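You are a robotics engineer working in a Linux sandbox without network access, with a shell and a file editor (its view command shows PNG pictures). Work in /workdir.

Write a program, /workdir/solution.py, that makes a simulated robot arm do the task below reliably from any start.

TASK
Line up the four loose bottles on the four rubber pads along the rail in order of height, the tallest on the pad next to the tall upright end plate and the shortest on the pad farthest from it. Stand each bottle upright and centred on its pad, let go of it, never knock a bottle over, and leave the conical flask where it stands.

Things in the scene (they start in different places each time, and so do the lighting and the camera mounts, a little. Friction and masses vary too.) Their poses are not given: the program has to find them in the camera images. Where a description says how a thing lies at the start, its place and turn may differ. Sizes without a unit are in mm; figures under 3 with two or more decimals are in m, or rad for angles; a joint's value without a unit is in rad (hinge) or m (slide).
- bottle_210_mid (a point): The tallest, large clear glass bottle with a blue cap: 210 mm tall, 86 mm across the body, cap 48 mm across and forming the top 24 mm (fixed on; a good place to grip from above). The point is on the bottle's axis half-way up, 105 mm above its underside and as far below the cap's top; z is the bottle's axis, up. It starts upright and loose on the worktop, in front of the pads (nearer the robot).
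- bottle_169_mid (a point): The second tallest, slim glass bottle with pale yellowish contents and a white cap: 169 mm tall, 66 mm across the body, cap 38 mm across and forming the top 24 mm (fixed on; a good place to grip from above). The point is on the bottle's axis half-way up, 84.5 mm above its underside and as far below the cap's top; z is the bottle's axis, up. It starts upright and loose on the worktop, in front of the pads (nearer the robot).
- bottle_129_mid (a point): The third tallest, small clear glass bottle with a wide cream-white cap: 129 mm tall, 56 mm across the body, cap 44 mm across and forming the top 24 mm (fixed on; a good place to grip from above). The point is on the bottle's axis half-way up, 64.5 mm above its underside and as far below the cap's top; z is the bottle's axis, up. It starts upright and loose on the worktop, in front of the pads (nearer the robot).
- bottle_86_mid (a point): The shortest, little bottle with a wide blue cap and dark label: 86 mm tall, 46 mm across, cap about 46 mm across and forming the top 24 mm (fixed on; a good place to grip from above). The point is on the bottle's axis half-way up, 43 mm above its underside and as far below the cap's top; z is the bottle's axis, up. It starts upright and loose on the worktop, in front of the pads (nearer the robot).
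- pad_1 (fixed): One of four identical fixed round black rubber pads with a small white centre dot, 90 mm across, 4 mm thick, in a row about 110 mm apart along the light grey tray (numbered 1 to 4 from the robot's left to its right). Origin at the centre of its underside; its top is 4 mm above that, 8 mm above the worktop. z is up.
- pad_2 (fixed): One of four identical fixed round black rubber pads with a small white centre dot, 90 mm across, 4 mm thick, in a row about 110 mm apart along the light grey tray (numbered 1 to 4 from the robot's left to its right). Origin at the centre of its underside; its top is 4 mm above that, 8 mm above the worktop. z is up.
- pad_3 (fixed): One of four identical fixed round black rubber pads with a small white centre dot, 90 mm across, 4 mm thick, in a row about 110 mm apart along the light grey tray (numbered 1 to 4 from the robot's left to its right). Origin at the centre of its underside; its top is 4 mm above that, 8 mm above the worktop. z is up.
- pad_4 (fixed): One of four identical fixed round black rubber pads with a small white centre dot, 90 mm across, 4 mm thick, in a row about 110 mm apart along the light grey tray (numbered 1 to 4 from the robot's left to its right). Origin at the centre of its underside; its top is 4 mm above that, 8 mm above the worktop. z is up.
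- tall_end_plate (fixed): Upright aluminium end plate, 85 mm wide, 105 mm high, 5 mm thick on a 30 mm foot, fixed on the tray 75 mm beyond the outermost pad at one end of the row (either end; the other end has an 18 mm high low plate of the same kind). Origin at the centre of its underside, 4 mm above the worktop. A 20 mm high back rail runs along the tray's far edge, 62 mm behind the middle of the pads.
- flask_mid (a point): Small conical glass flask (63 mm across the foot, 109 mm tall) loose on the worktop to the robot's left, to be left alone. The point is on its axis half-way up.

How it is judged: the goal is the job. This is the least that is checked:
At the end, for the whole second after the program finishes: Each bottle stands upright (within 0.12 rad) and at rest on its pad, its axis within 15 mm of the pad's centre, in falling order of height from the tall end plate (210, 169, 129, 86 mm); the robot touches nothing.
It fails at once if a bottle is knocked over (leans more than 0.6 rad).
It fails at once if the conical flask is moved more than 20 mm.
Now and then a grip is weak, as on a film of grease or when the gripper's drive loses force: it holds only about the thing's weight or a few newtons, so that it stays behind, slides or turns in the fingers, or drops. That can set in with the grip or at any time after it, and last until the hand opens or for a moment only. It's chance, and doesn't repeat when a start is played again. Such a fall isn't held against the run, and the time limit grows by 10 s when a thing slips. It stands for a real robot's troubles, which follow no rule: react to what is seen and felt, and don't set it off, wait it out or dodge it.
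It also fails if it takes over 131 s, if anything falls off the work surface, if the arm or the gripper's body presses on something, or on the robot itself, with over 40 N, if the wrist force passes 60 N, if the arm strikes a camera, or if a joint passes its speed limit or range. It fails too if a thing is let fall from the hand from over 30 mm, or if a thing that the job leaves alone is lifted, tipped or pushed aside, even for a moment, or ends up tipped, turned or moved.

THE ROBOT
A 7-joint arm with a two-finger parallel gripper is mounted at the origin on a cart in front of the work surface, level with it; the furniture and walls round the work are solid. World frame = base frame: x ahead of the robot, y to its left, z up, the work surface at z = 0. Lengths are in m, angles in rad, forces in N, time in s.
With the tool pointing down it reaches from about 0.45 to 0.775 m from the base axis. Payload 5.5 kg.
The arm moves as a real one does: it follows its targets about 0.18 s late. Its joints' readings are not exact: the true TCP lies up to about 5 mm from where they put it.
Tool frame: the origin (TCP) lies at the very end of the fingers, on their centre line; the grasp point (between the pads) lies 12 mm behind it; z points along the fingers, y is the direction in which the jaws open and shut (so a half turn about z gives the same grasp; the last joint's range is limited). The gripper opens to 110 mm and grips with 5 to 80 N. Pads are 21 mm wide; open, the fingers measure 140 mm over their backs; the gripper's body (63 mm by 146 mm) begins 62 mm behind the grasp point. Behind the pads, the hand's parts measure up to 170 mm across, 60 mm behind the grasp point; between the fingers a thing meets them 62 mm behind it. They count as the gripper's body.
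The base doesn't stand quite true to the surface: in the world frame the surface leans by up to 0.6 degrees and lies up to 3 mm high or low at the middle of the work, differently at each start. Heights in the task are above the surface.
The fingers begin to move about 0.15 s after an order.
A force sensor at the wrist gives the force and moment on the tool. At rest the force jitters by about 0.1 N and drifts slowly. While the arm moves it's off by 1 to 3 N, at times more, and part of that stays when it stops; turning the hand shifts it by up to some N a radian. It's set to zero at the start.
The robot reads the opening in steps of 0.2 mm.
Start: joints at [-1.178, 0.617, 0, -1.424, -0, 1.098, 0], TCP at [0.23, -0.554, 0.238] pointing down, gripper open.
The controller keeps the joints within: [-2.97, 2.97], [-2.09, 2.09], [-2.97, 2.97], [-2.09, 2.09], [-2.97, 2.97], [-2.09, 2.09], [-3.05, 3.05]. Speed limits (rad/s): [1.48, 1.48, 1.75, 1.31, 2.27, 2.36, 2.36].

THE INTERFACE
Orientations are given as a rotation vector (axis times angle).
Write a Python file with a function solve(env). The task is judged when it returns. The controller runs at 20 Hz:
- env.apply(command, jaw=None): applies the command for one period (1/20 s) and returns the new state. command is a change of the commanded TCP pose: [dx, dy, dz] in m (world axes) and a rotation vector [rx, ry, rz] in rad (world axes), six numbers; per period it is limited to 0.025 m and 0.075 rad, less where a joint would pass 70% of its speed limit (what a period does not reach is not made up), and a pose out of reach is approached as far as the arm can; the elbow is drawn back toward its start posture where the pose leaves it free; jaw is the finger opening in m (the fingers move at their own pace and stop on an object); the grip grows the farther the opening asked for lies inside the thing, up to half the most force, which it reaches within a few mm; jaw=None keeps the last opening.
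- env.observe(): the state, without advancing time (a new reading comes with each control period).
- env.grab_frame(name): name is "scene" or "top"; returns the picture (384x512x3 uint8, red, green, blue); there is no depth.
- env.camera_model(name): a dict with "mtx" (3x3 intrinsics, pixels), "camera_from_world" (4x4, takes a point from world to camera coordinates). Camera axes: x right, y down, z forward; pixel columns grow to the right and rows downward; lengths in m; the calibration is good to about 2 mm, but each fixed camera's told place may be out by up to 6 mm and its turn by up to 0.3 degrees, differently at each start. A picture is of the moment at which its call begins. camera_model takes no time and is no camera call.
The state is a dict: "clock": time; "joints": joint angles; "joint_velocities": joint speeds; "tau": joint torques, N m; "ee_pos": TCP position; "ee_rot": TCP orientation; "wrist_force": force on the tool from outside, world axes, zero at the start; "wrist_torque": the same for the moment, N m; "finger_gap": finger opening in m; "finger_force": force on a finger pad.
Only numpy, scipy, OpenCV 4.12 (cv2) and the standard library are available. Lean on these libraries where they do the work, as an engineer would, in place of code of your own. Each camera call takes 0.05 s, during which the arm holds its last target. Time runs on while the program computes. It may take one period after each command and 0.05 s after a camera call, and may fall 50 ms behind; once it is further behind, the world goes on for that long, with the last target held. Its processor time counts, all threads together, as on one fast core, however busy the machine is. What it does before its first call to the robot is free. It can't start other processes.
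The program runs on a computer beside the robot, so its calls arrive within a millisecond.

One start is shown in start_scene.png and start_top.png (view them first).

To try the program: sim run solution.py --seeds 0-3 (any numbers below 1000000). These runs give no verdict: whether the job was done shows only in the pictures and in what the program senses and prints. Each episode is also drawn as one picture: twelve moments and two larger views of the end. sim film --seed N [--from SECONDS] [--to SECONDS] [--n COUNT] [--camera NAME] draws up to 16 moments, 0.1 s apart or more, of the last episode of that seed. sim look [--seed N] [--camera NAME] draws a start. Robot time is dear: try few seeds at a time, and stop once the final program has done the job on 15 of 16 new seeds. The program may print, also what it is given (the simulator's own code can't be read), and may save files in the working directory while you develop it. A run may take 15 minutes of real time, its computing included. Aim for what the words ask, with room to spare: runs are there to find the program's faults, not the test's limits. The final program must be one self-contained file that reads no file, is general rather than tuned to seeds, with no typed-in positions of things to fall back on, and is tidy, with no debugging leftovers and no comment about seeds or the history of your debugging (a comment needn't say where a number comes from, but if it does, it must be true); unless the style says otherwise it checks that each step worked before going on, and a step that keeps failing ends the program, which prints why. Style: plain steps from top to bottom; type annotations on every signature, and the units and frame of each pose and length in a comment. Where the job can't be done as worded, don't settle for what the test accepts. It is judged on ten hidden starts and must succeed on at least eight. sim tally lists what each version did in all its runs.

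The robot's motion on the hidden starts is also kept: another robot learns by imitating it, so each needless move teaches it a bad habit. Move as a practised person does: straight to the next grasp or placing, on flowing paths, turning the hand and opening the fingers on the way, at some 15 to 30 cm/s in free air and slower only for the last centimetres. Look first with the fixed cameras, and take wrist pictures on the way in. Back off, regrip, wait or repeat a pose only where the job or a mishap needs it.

```bash
cd /workdir; ls -la; sim --help; nproc; python3 -V
```

View /workdir/start_scene.png

View /workdir/start_top.png

```text
total 532
drwxr-xr-x  3 agent agent   4096 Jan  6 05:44 .
drwxr-xr-x 23 root  root    4096 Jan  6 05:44 ..
drwxr-xr-x  2 agent agent   4096 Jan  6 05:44 pics
-rw-r--r--  1 agent agent 264353 Jan  1  1970 start_scene.png
-rw-r--r--  1 agent agent 265632 Jan  1  1970 start_top.png
usage: sim [-h] {run,look,film,tally} ...

positional arguments:
  {run,look,film,tally}

options:
  -h, --help            show this help message and exit
4
Python 3.13.15
```

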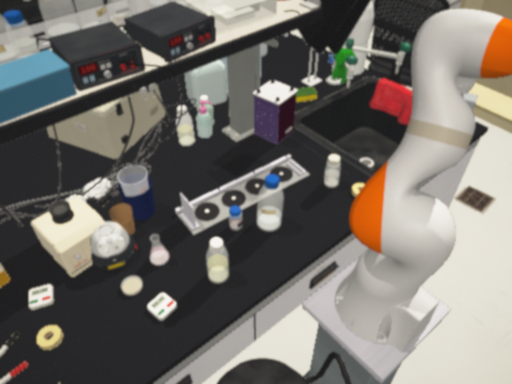

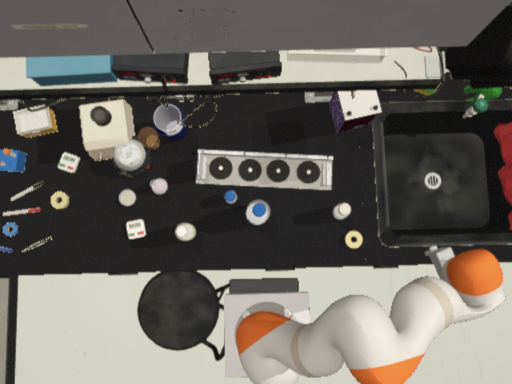

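```bash
cd /workdir; ls pics; for c in run look film tally; do sim $c --help; done; sim look --seed 1; sim look --seed 1 --camera top; ls pics; python3 -c "import scipy,numpy,cv2;print(scipy.__version__,numpy.__version__)"; pip list 2>/dev/null
```

```text
usage: sim run [-h] [--seeds SEEDS] [--film] program

positional arguments:
  program

options:
  -h, --help     show this help message and exit
  --seeds SEEDS
  --film
usage: sim look [-h] [--seed SEED] [--camera CAMERA]

options:
  -h, --help       show this help message and exit
  --seed SEED
  --camera CAMERA
usage: sim film [-h] [--seed SEED] [--from START] [--to STOP] [--n N]
                [--camera CAMERA]

options:
  -h, --help       show this help message and exit
  --seed SEED
  --from START
  --to STOP
  --n N
  --camera CAMERA
usage: sim tally [-h] [program]

positional arguments:
  program

options:
  -h, --help  show this help message and exit
picture: /workdir/pics/look_1.png
picture: /workdir/pics/look_2.png
look_1.png
look_2.png
1.16.1 2.3.5
```

View /workdir/pics/look_1.png

View /workdir/pics/look_2.png

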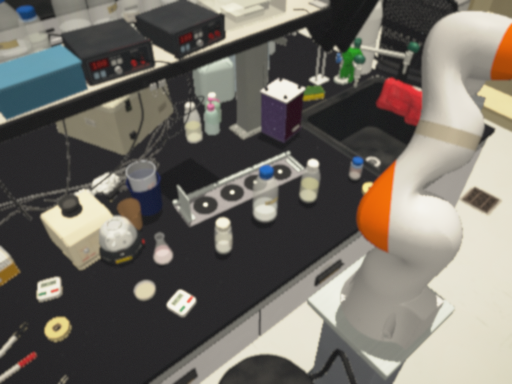

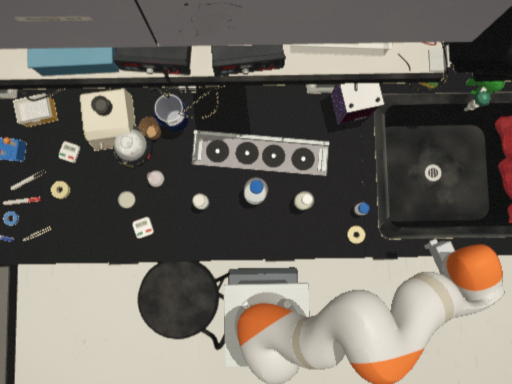

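```bash
cd /workdir; mkdir -p data; cat > cap.py <<'E'
import numpy as np, pickle, time, os
def solve(env):
    d={}
    for n in ("scene","top"):
        d[n]=[env.grab_frame(n) for _ in range(3)]
        d[n+"_m"]=env.camera_model(n)
    d["state"]=env.observe()
    k=len(os.listdir("data"))
    pickle.dump(d,open(f"data/c{time.time_ns()}.pkl","wb"))
    np.set_printoptions(precision=4,suppress=True)
    print(d["state"]); print(d["scene_m"]); print(d["top_m"])
E
time sim run cap.py --seeds 0-1; ls data pics
```

```text
seed 0: ran (1.6 s)
  peaks (forces smoothed over 0.04 s; joint_speed as a share of its limit): {'wrist_N': 0.03, 'joint_speed': 0.0}
  printed:
    {'clock': 0.3, 'joints': array([-1.178 ,  0.6173, -0.    , -1.4244, -0.    ,  1.0983, -0.    ]), 'joint_velocities': array([-0.0009,  0.0015, -0.001 , -0.0008, -0.0001,  0.0009, -0.0003]), 'tau': array([ -0.1075, -59.7901,  -0.5683,  24.8836,  -0.6471,  -0.0493,
            -0.0044]), 'ee_pos': array([ 0.2297, -0.5543,  0.2375]), 'ee_rot': array([ 1.7445,  2.6111, -0.0014]), 'wrist_force': array([-0.0553,  0.0338, -0.015 ]), 'wrist_torque': array([-0.0028,  0.0029, -0.0115]), 'finger_force': 0.0, 'finger_gap': 0.110453}
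    {'mtx': array([[433.3371,   0.    , 254.5718],
           [  0.    , 433.3371, 193.0496],
           [  0.    ,   0.    ,   1.    ]]), 'camera_from_world': array([[-0.6642, -0.7472, -0.0239,  0.3416],
           [-0.5184,  0.4834, -0.7053,  0.3035],
           [ 0.5386, -0.4561, -0.7085,  1.2903],
           [ 0.    ,  0.    ,  0.    ,  1.    ]])}
    {'mtx': array([[490.5428,   0.    , 256.5117],
           [  0.    , 490.5428, 191.1643],
           [  0.    ,   0.    ,   1.    ]]), 'camera_from_world': array([[ 0.0027, -1.    , -0.0041,  0.0518],
           [-0.9935, -0.0022, -0.1141,  0.5277],
           [ 0.1141,  0.0043, -0.9935,  1.8254],
           [ 0.    ,  0.    ,  0.    ,  1.    ]])}
seed 1: ran (1.6 s)
  peaks (forces smoothed over 0.04 s; joint_speed as a share of its limit): {'wrist_N': 0.02, 'joint_speed': 0.0}
  printed:
    {'clock': 0.3, 'joints': array([-1.178 ,  0.6173,  0.    , -1.4244,  0.    ,  1.0983,  0.    ]), 'joint_velocities': array([-0.0009, -0.0003, -0.001 , -0.0002, -0.    ,  0.0017, -0.0008]), 'tau': array([  0.4854, -59.8724,  -0.2833,  24.8433,  -0.6211,  -0.0501,
             0.0018]), 'ee_pos': array([ 0.2297, -0.5543,  0.2375]), 'ee_rot': array([ 1.7445,  2.6111, -0.0014]), 'wrist_force': array([-0.0746, -0.0612,  0.008 ]), 'wrist_torque': array([-0.0015, -0.0043,  0.0026]), 'finger_force': 0.0, 'finger_gap': 0.110453}
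    {'mtx': array([[433.3371,   0.    , 254.5718],
           [  0.    , 433.3371, 193.0496],
           [  0.    ,   0.    ,   1.    ]]), 'camera_from_world': array([[-0.6315, -0.7754,  0.001 ,  0.3788],
           [-0.5488,  0.4461, -0.707 ,  0.3262],
           [ 0.5477, -0.447 , -0.7072,  1.2845],
           [ 0.    ,  0.    ,  0.    ,  1.    ]])}
    {'mtx': array([[490.5428,   0.    , 256.5117],
           [  0.    , 490.5428, 191.1643],
           [  0.    ,   0.    ,   1.    ]]), 'camera_from_world': array([[-0.0192, -0.9998,  0.0028,  0.047 ],
           [-0.9959,  0.0189, -0.0881,  0.493 ],
           [ 0.088 , -0.0044, -0.9961,  1.8319],
           [ 0.    ,  0.    ,  0.    ,  1.    ]])}
2 run
data:
c1799214316758312677.pkl
c1799214318742587898.pkl

pics:
look_1.png
look_2.png

real	0m7.743s
user	0m0.025s
sys	0m0.020s
```

```bash
cd /workdir; sim run cap.py --seeds 2-15 | grep -c ran; ls pics; cat > common.py <<'E'
import pickle,glob,numpy as np,cv2
D=[pickle.load(open(f,'rb')) for f in sorted(glob.glob('/workdir/data/c*.pkl'))]
def save(n,im): cv2.imwrite('/workdir/pics/'+n+'.png',im[...,::-1] if im.ndim==3 else im)
def proj(m,P):
    P=np.asarray(P,float);T=m['camera_from_world'];c=P@T[:3,:3].T+T[:3,3];u=c@m['mtx'].T;return u[...,:2]/u[...,2:]
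def rect(im,m,z,x=(0.25,0.85),y=(-0.5,0.5),r=0.002):
    X,Y=np.meshgrid(np.arange(x[1],x[0],-r),np.arange(y[1],y[0],-r),indexing='ij')
    u=proj(m,np.stack([X,Y,0*X+z],-1)).astype(np.float32)
    return cv2.remap(im,u[...,0],u[...,1],cv2.INTER_CUBIC)
E
python3 -c "
from common import *
ims=[rect(d['top'][0],d['top_m'],0.008) for d in D]
save('m',np.vstack([np.hstack(ims[i:i+4]) for i in range(0,16,4)]))
ims=[cv2.resize(d['scene'][0][130:310,130:390],None,fx=2,fy=2,interpolation=cv2.INTER_CUBIC) for d in D]
save('m2',np.vstack([np.hstack(ims[i:i+4]) for i in range(0,16,4)]))
d=D[0];print(np.std(d['top'][0].astype(float)-d['top'][1]),np.std(d['scene'][0].astype(float)-d['scene'][1]))
for d in D: print([np.linalg.inv(d[k]['camera_from_world'])[:3,3].round(3) for k in ('top_m','scene_m')])
"
```

View /workdir/pics/m.png

View /workdir/pics/m2.png

```text
14
look_1.png
look_2.png
1.686076956967692 1.0592901825218652
[array([0.331, 0.046, 1.868]), array([-0.285,  0.722,  1.139])]
[array([0.316, 0.045, 1.874]), array([-0.311,  0.697,  1.136])]
[array([0.298, 0.031, 1.886]), array([-0.317,  0.711,  1.134])]
[array([0.292, 0.027, 1.892]), array([-0.304,  0.721,  1.136])]
[array([0.328, 0.046, 1.867]), array([-0.293,  0.728,  1.161])]
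[array([0.298, 0.024, 1.894]), array([-0.318,  0.695,  1.141])]
[array([0.313, 0.021, 1.898]), array([-0.285,  0.729,  1.165])]
[array([0.308, 0.039, 1.864]), array([-0.33 ,  0.701,  1.13 ])]
[array([0.317, 0.032, 1.9  ]), array([-0.316,  0.72 ,  1.139])]
[array([0.297, 0.051, 1.886]), array([-0.322,  0.724,  1.152])]
[array([0.302, 0.045, 1.891]), array([-0.307,  0.74 ,  1.133])]
[array([0.284, 0.045, 1.896]), array([-0.302,  0.724,  1.138])]
[array([0.286, 0.048, 1.861]), array([-0.328,  0.731,  1.143])]
[array([0.327, 0.024, 1.874]), array([-0.3  ,  0.718,  1.139])]
[array([0.283, 0.046, 1.864]), array([-0.31 ,  0.723,  1.122])]
[array([0.292, 0.013, 1.861]), array([-0.331,  0.708,  1.128])]
```

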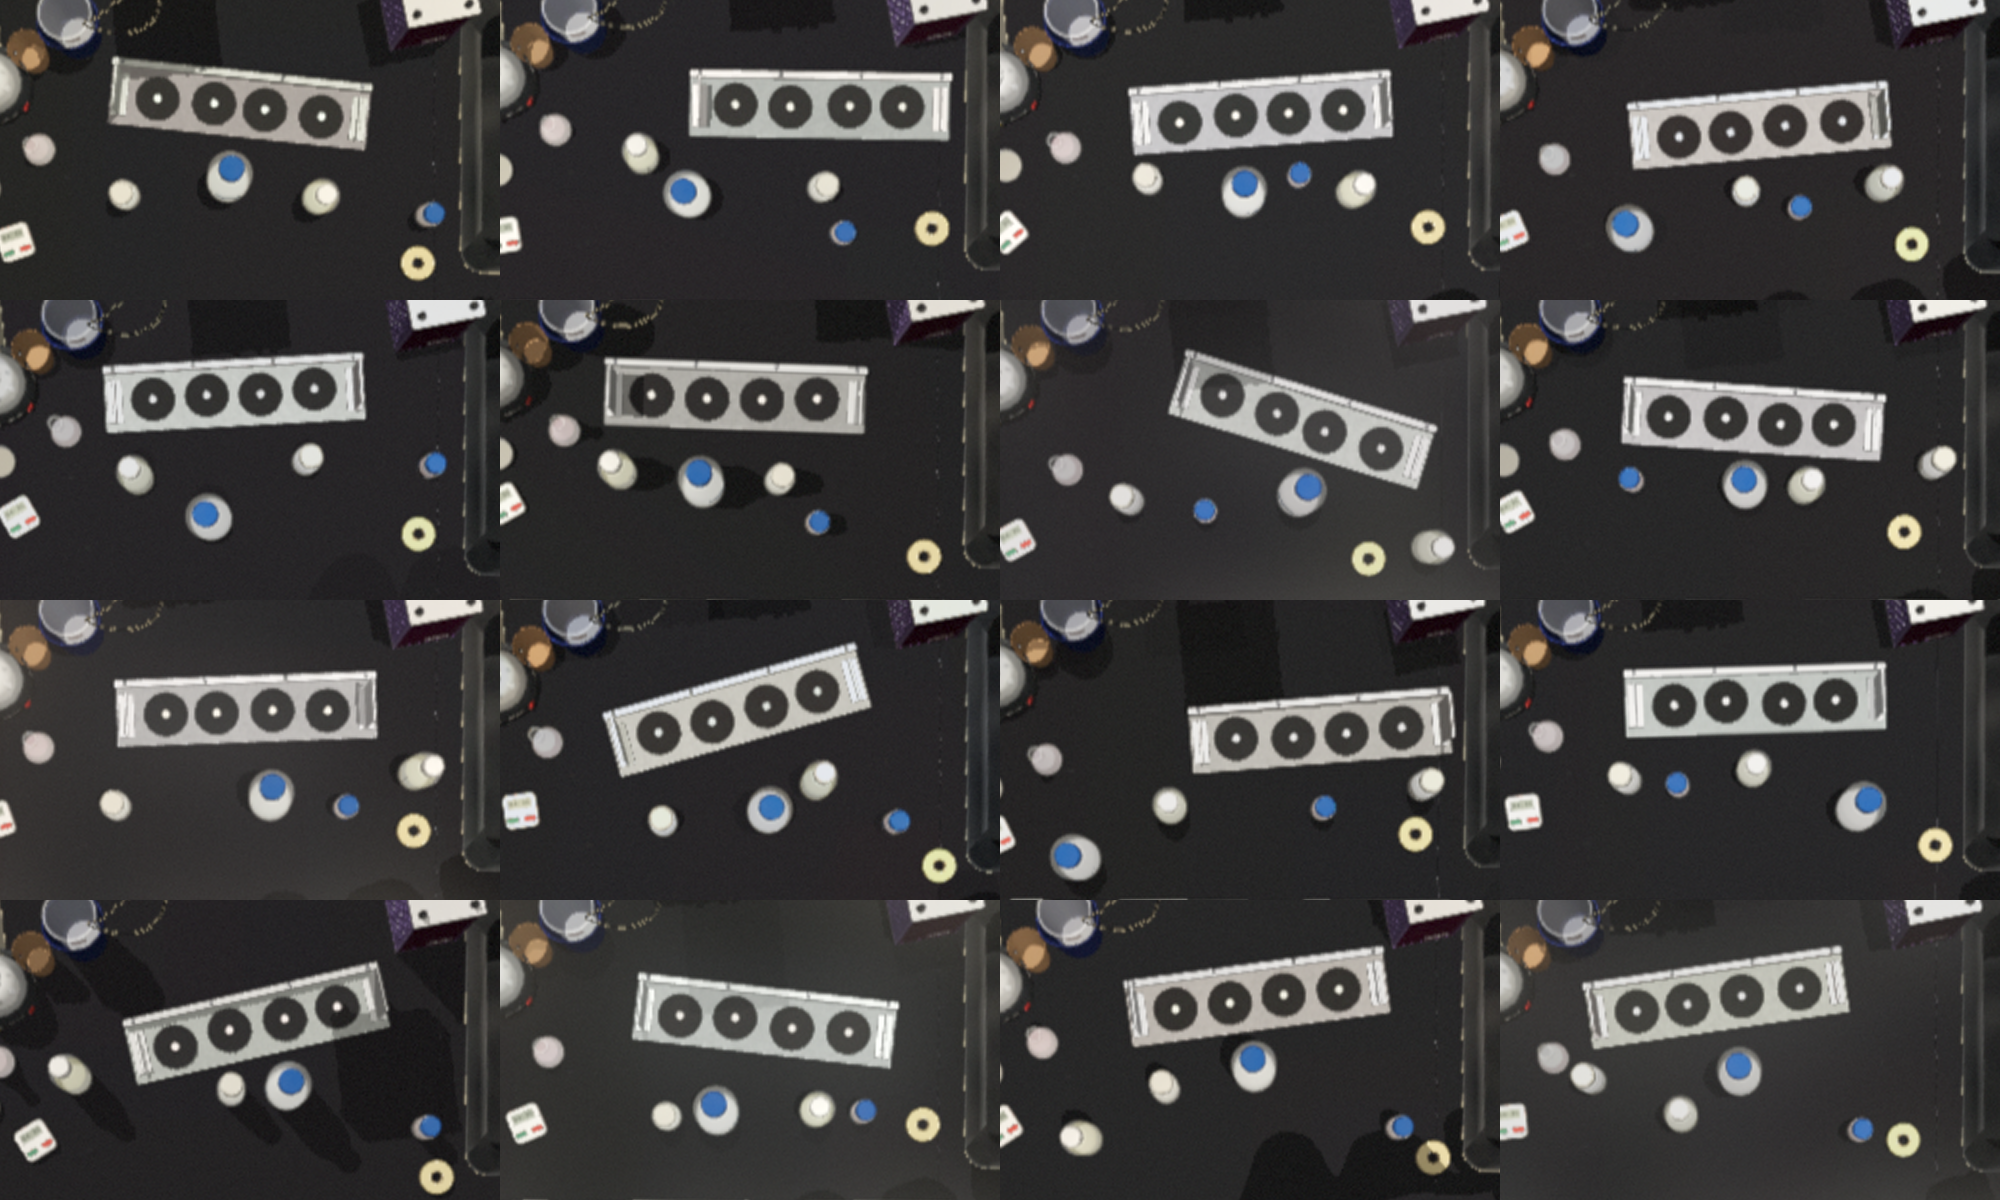

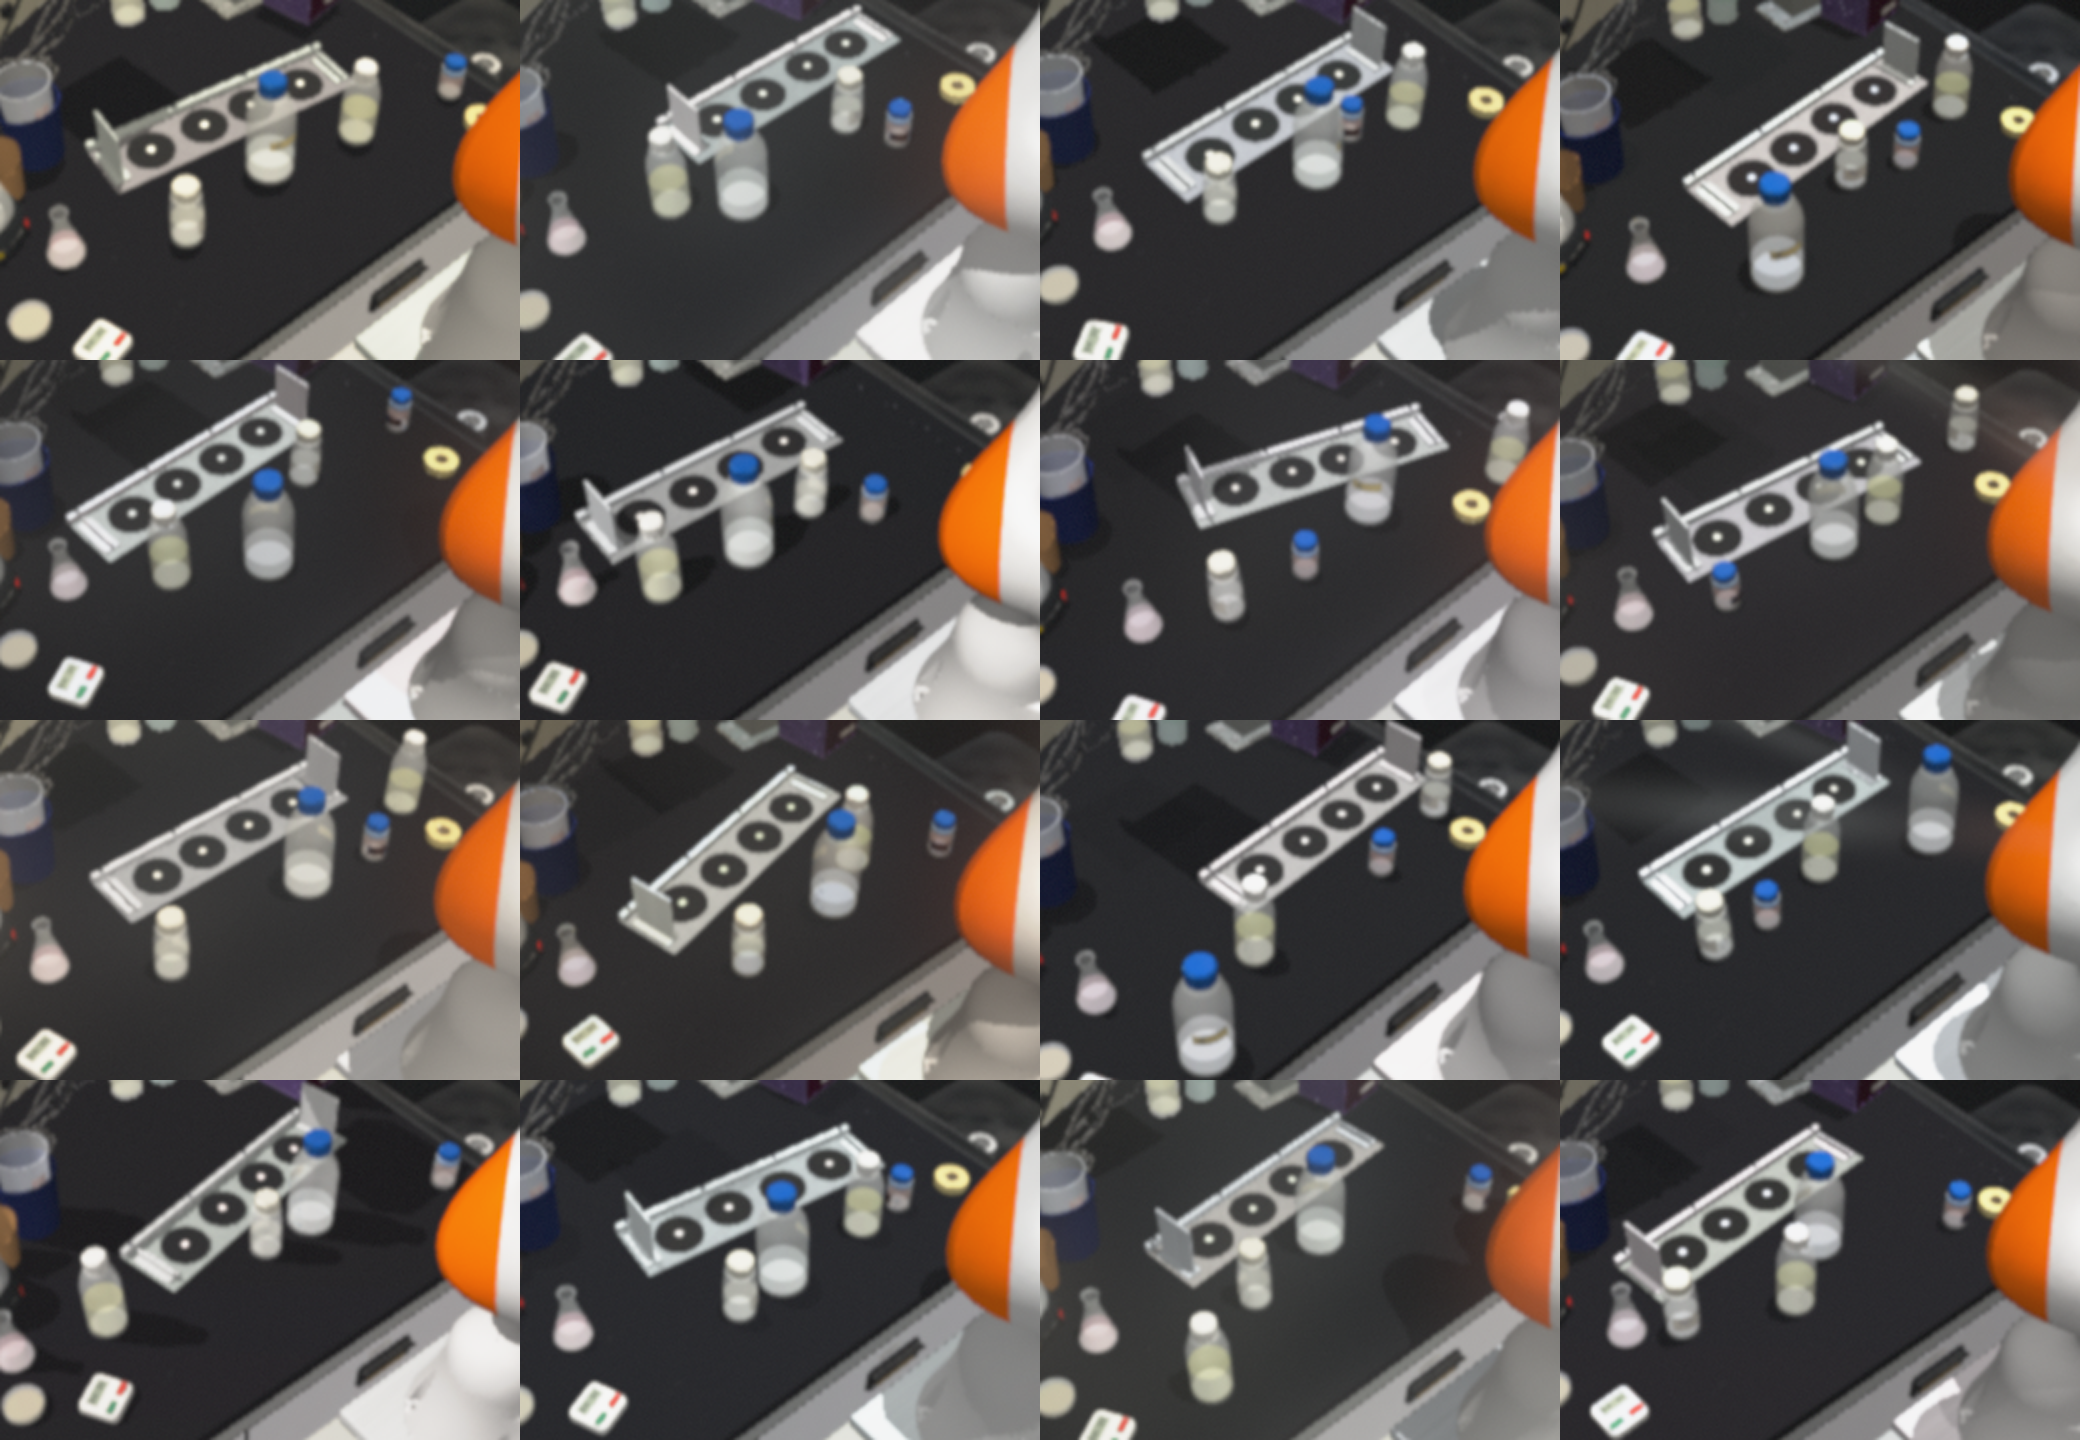

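```bash
cd /workdir; python3 -c "
from common import *
a=[cv2.resize(np.mean(D[i]['scene'],0).astype(np.uint8)[150:290,140:380],None,fx=5,fy=5,interpolation=cv2.INTER_CUBIC) for i in (8,10)]
save('m',np.vstack(a))
d=D[1];out=[]
for k in ('top','scene'):
    im=cv2.resize(d[k][0],None,fx=2,fy=2,interpolation=cv2.INTER_CUBIC)
    for (x,z,c) in ((0.75,0.5,(255,0,0)),(0.8,0.4,(0,255,0)),(0.8,0.5,(0,255,255))):
        u=proj(d[k+'_m'],[[x,y,z] for y in np.linspace(-.5,.6,12)])*2+.5
        for p in u: cv2.circle(im,tuple(int(v) for v in p),3,c,-1)
    out.append(im)
save('m2',np.hstack(out))
"
```

View /workdir/pics/m.png

View /workdir/pics/m2.png

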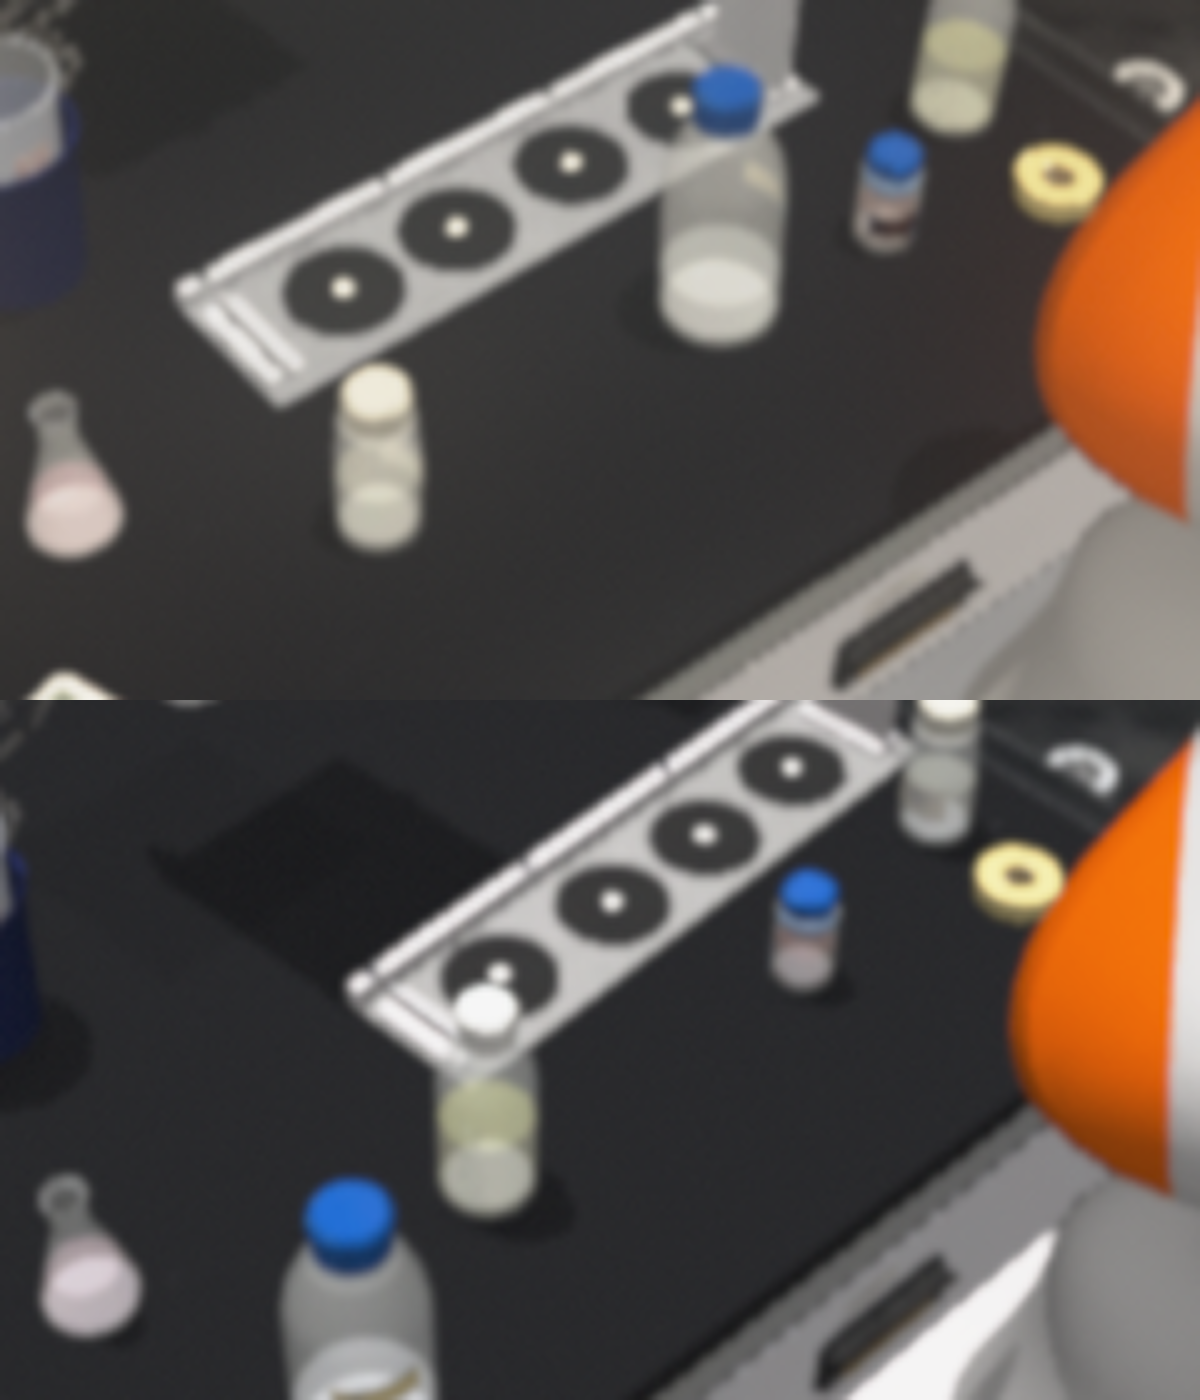

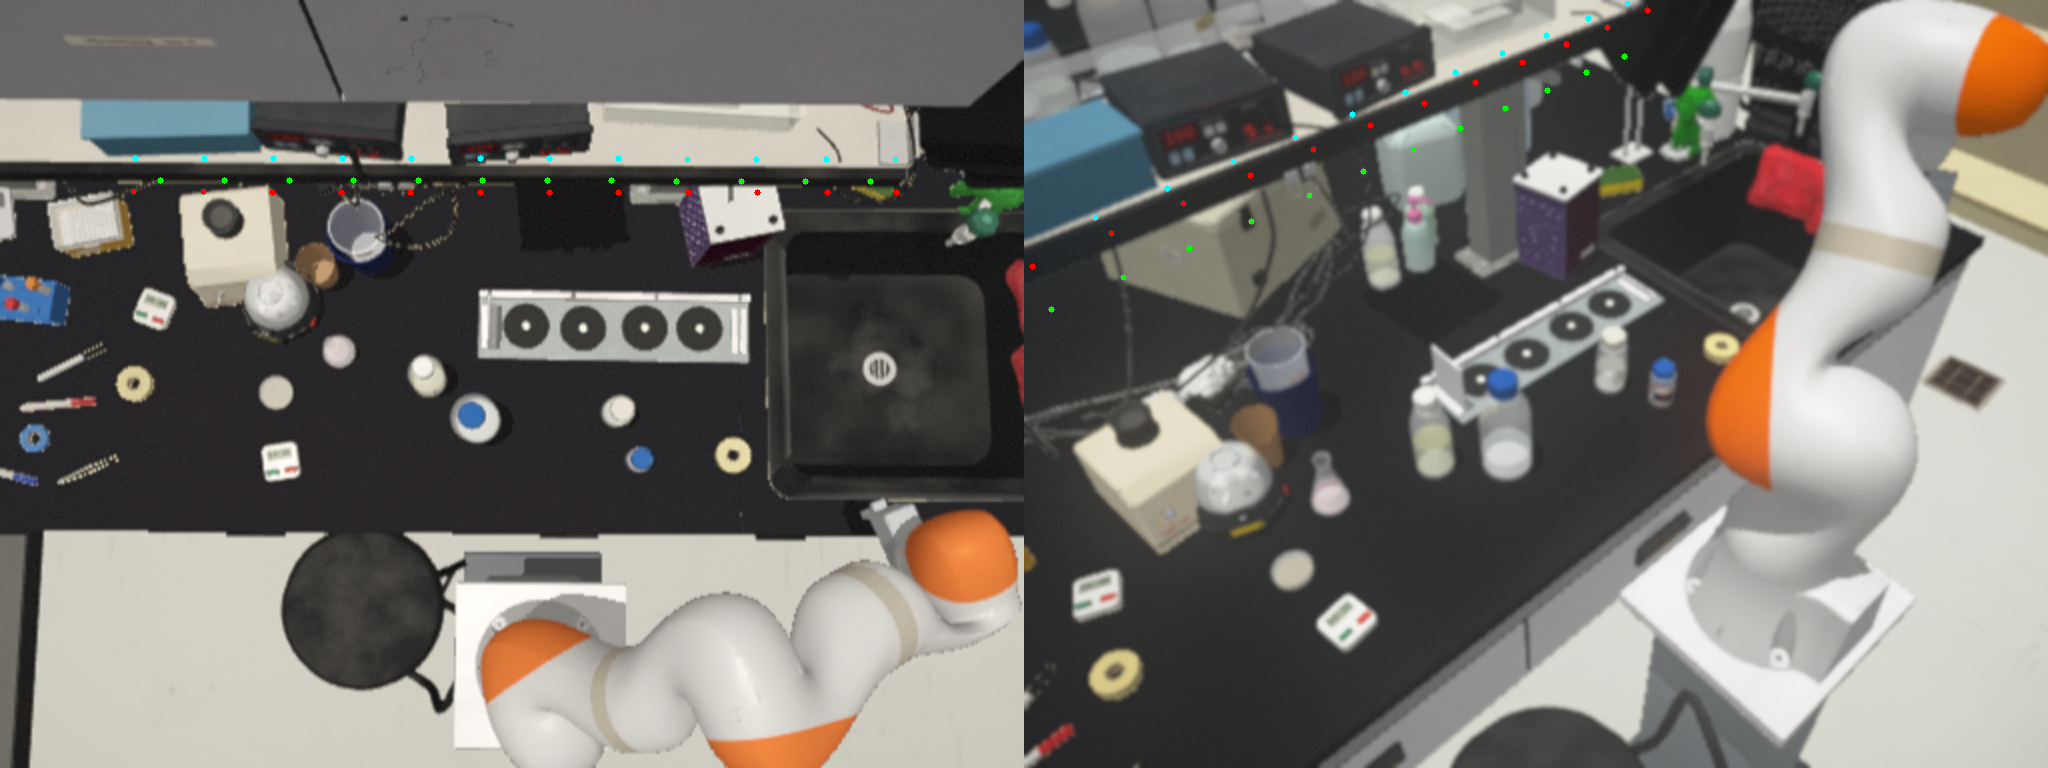

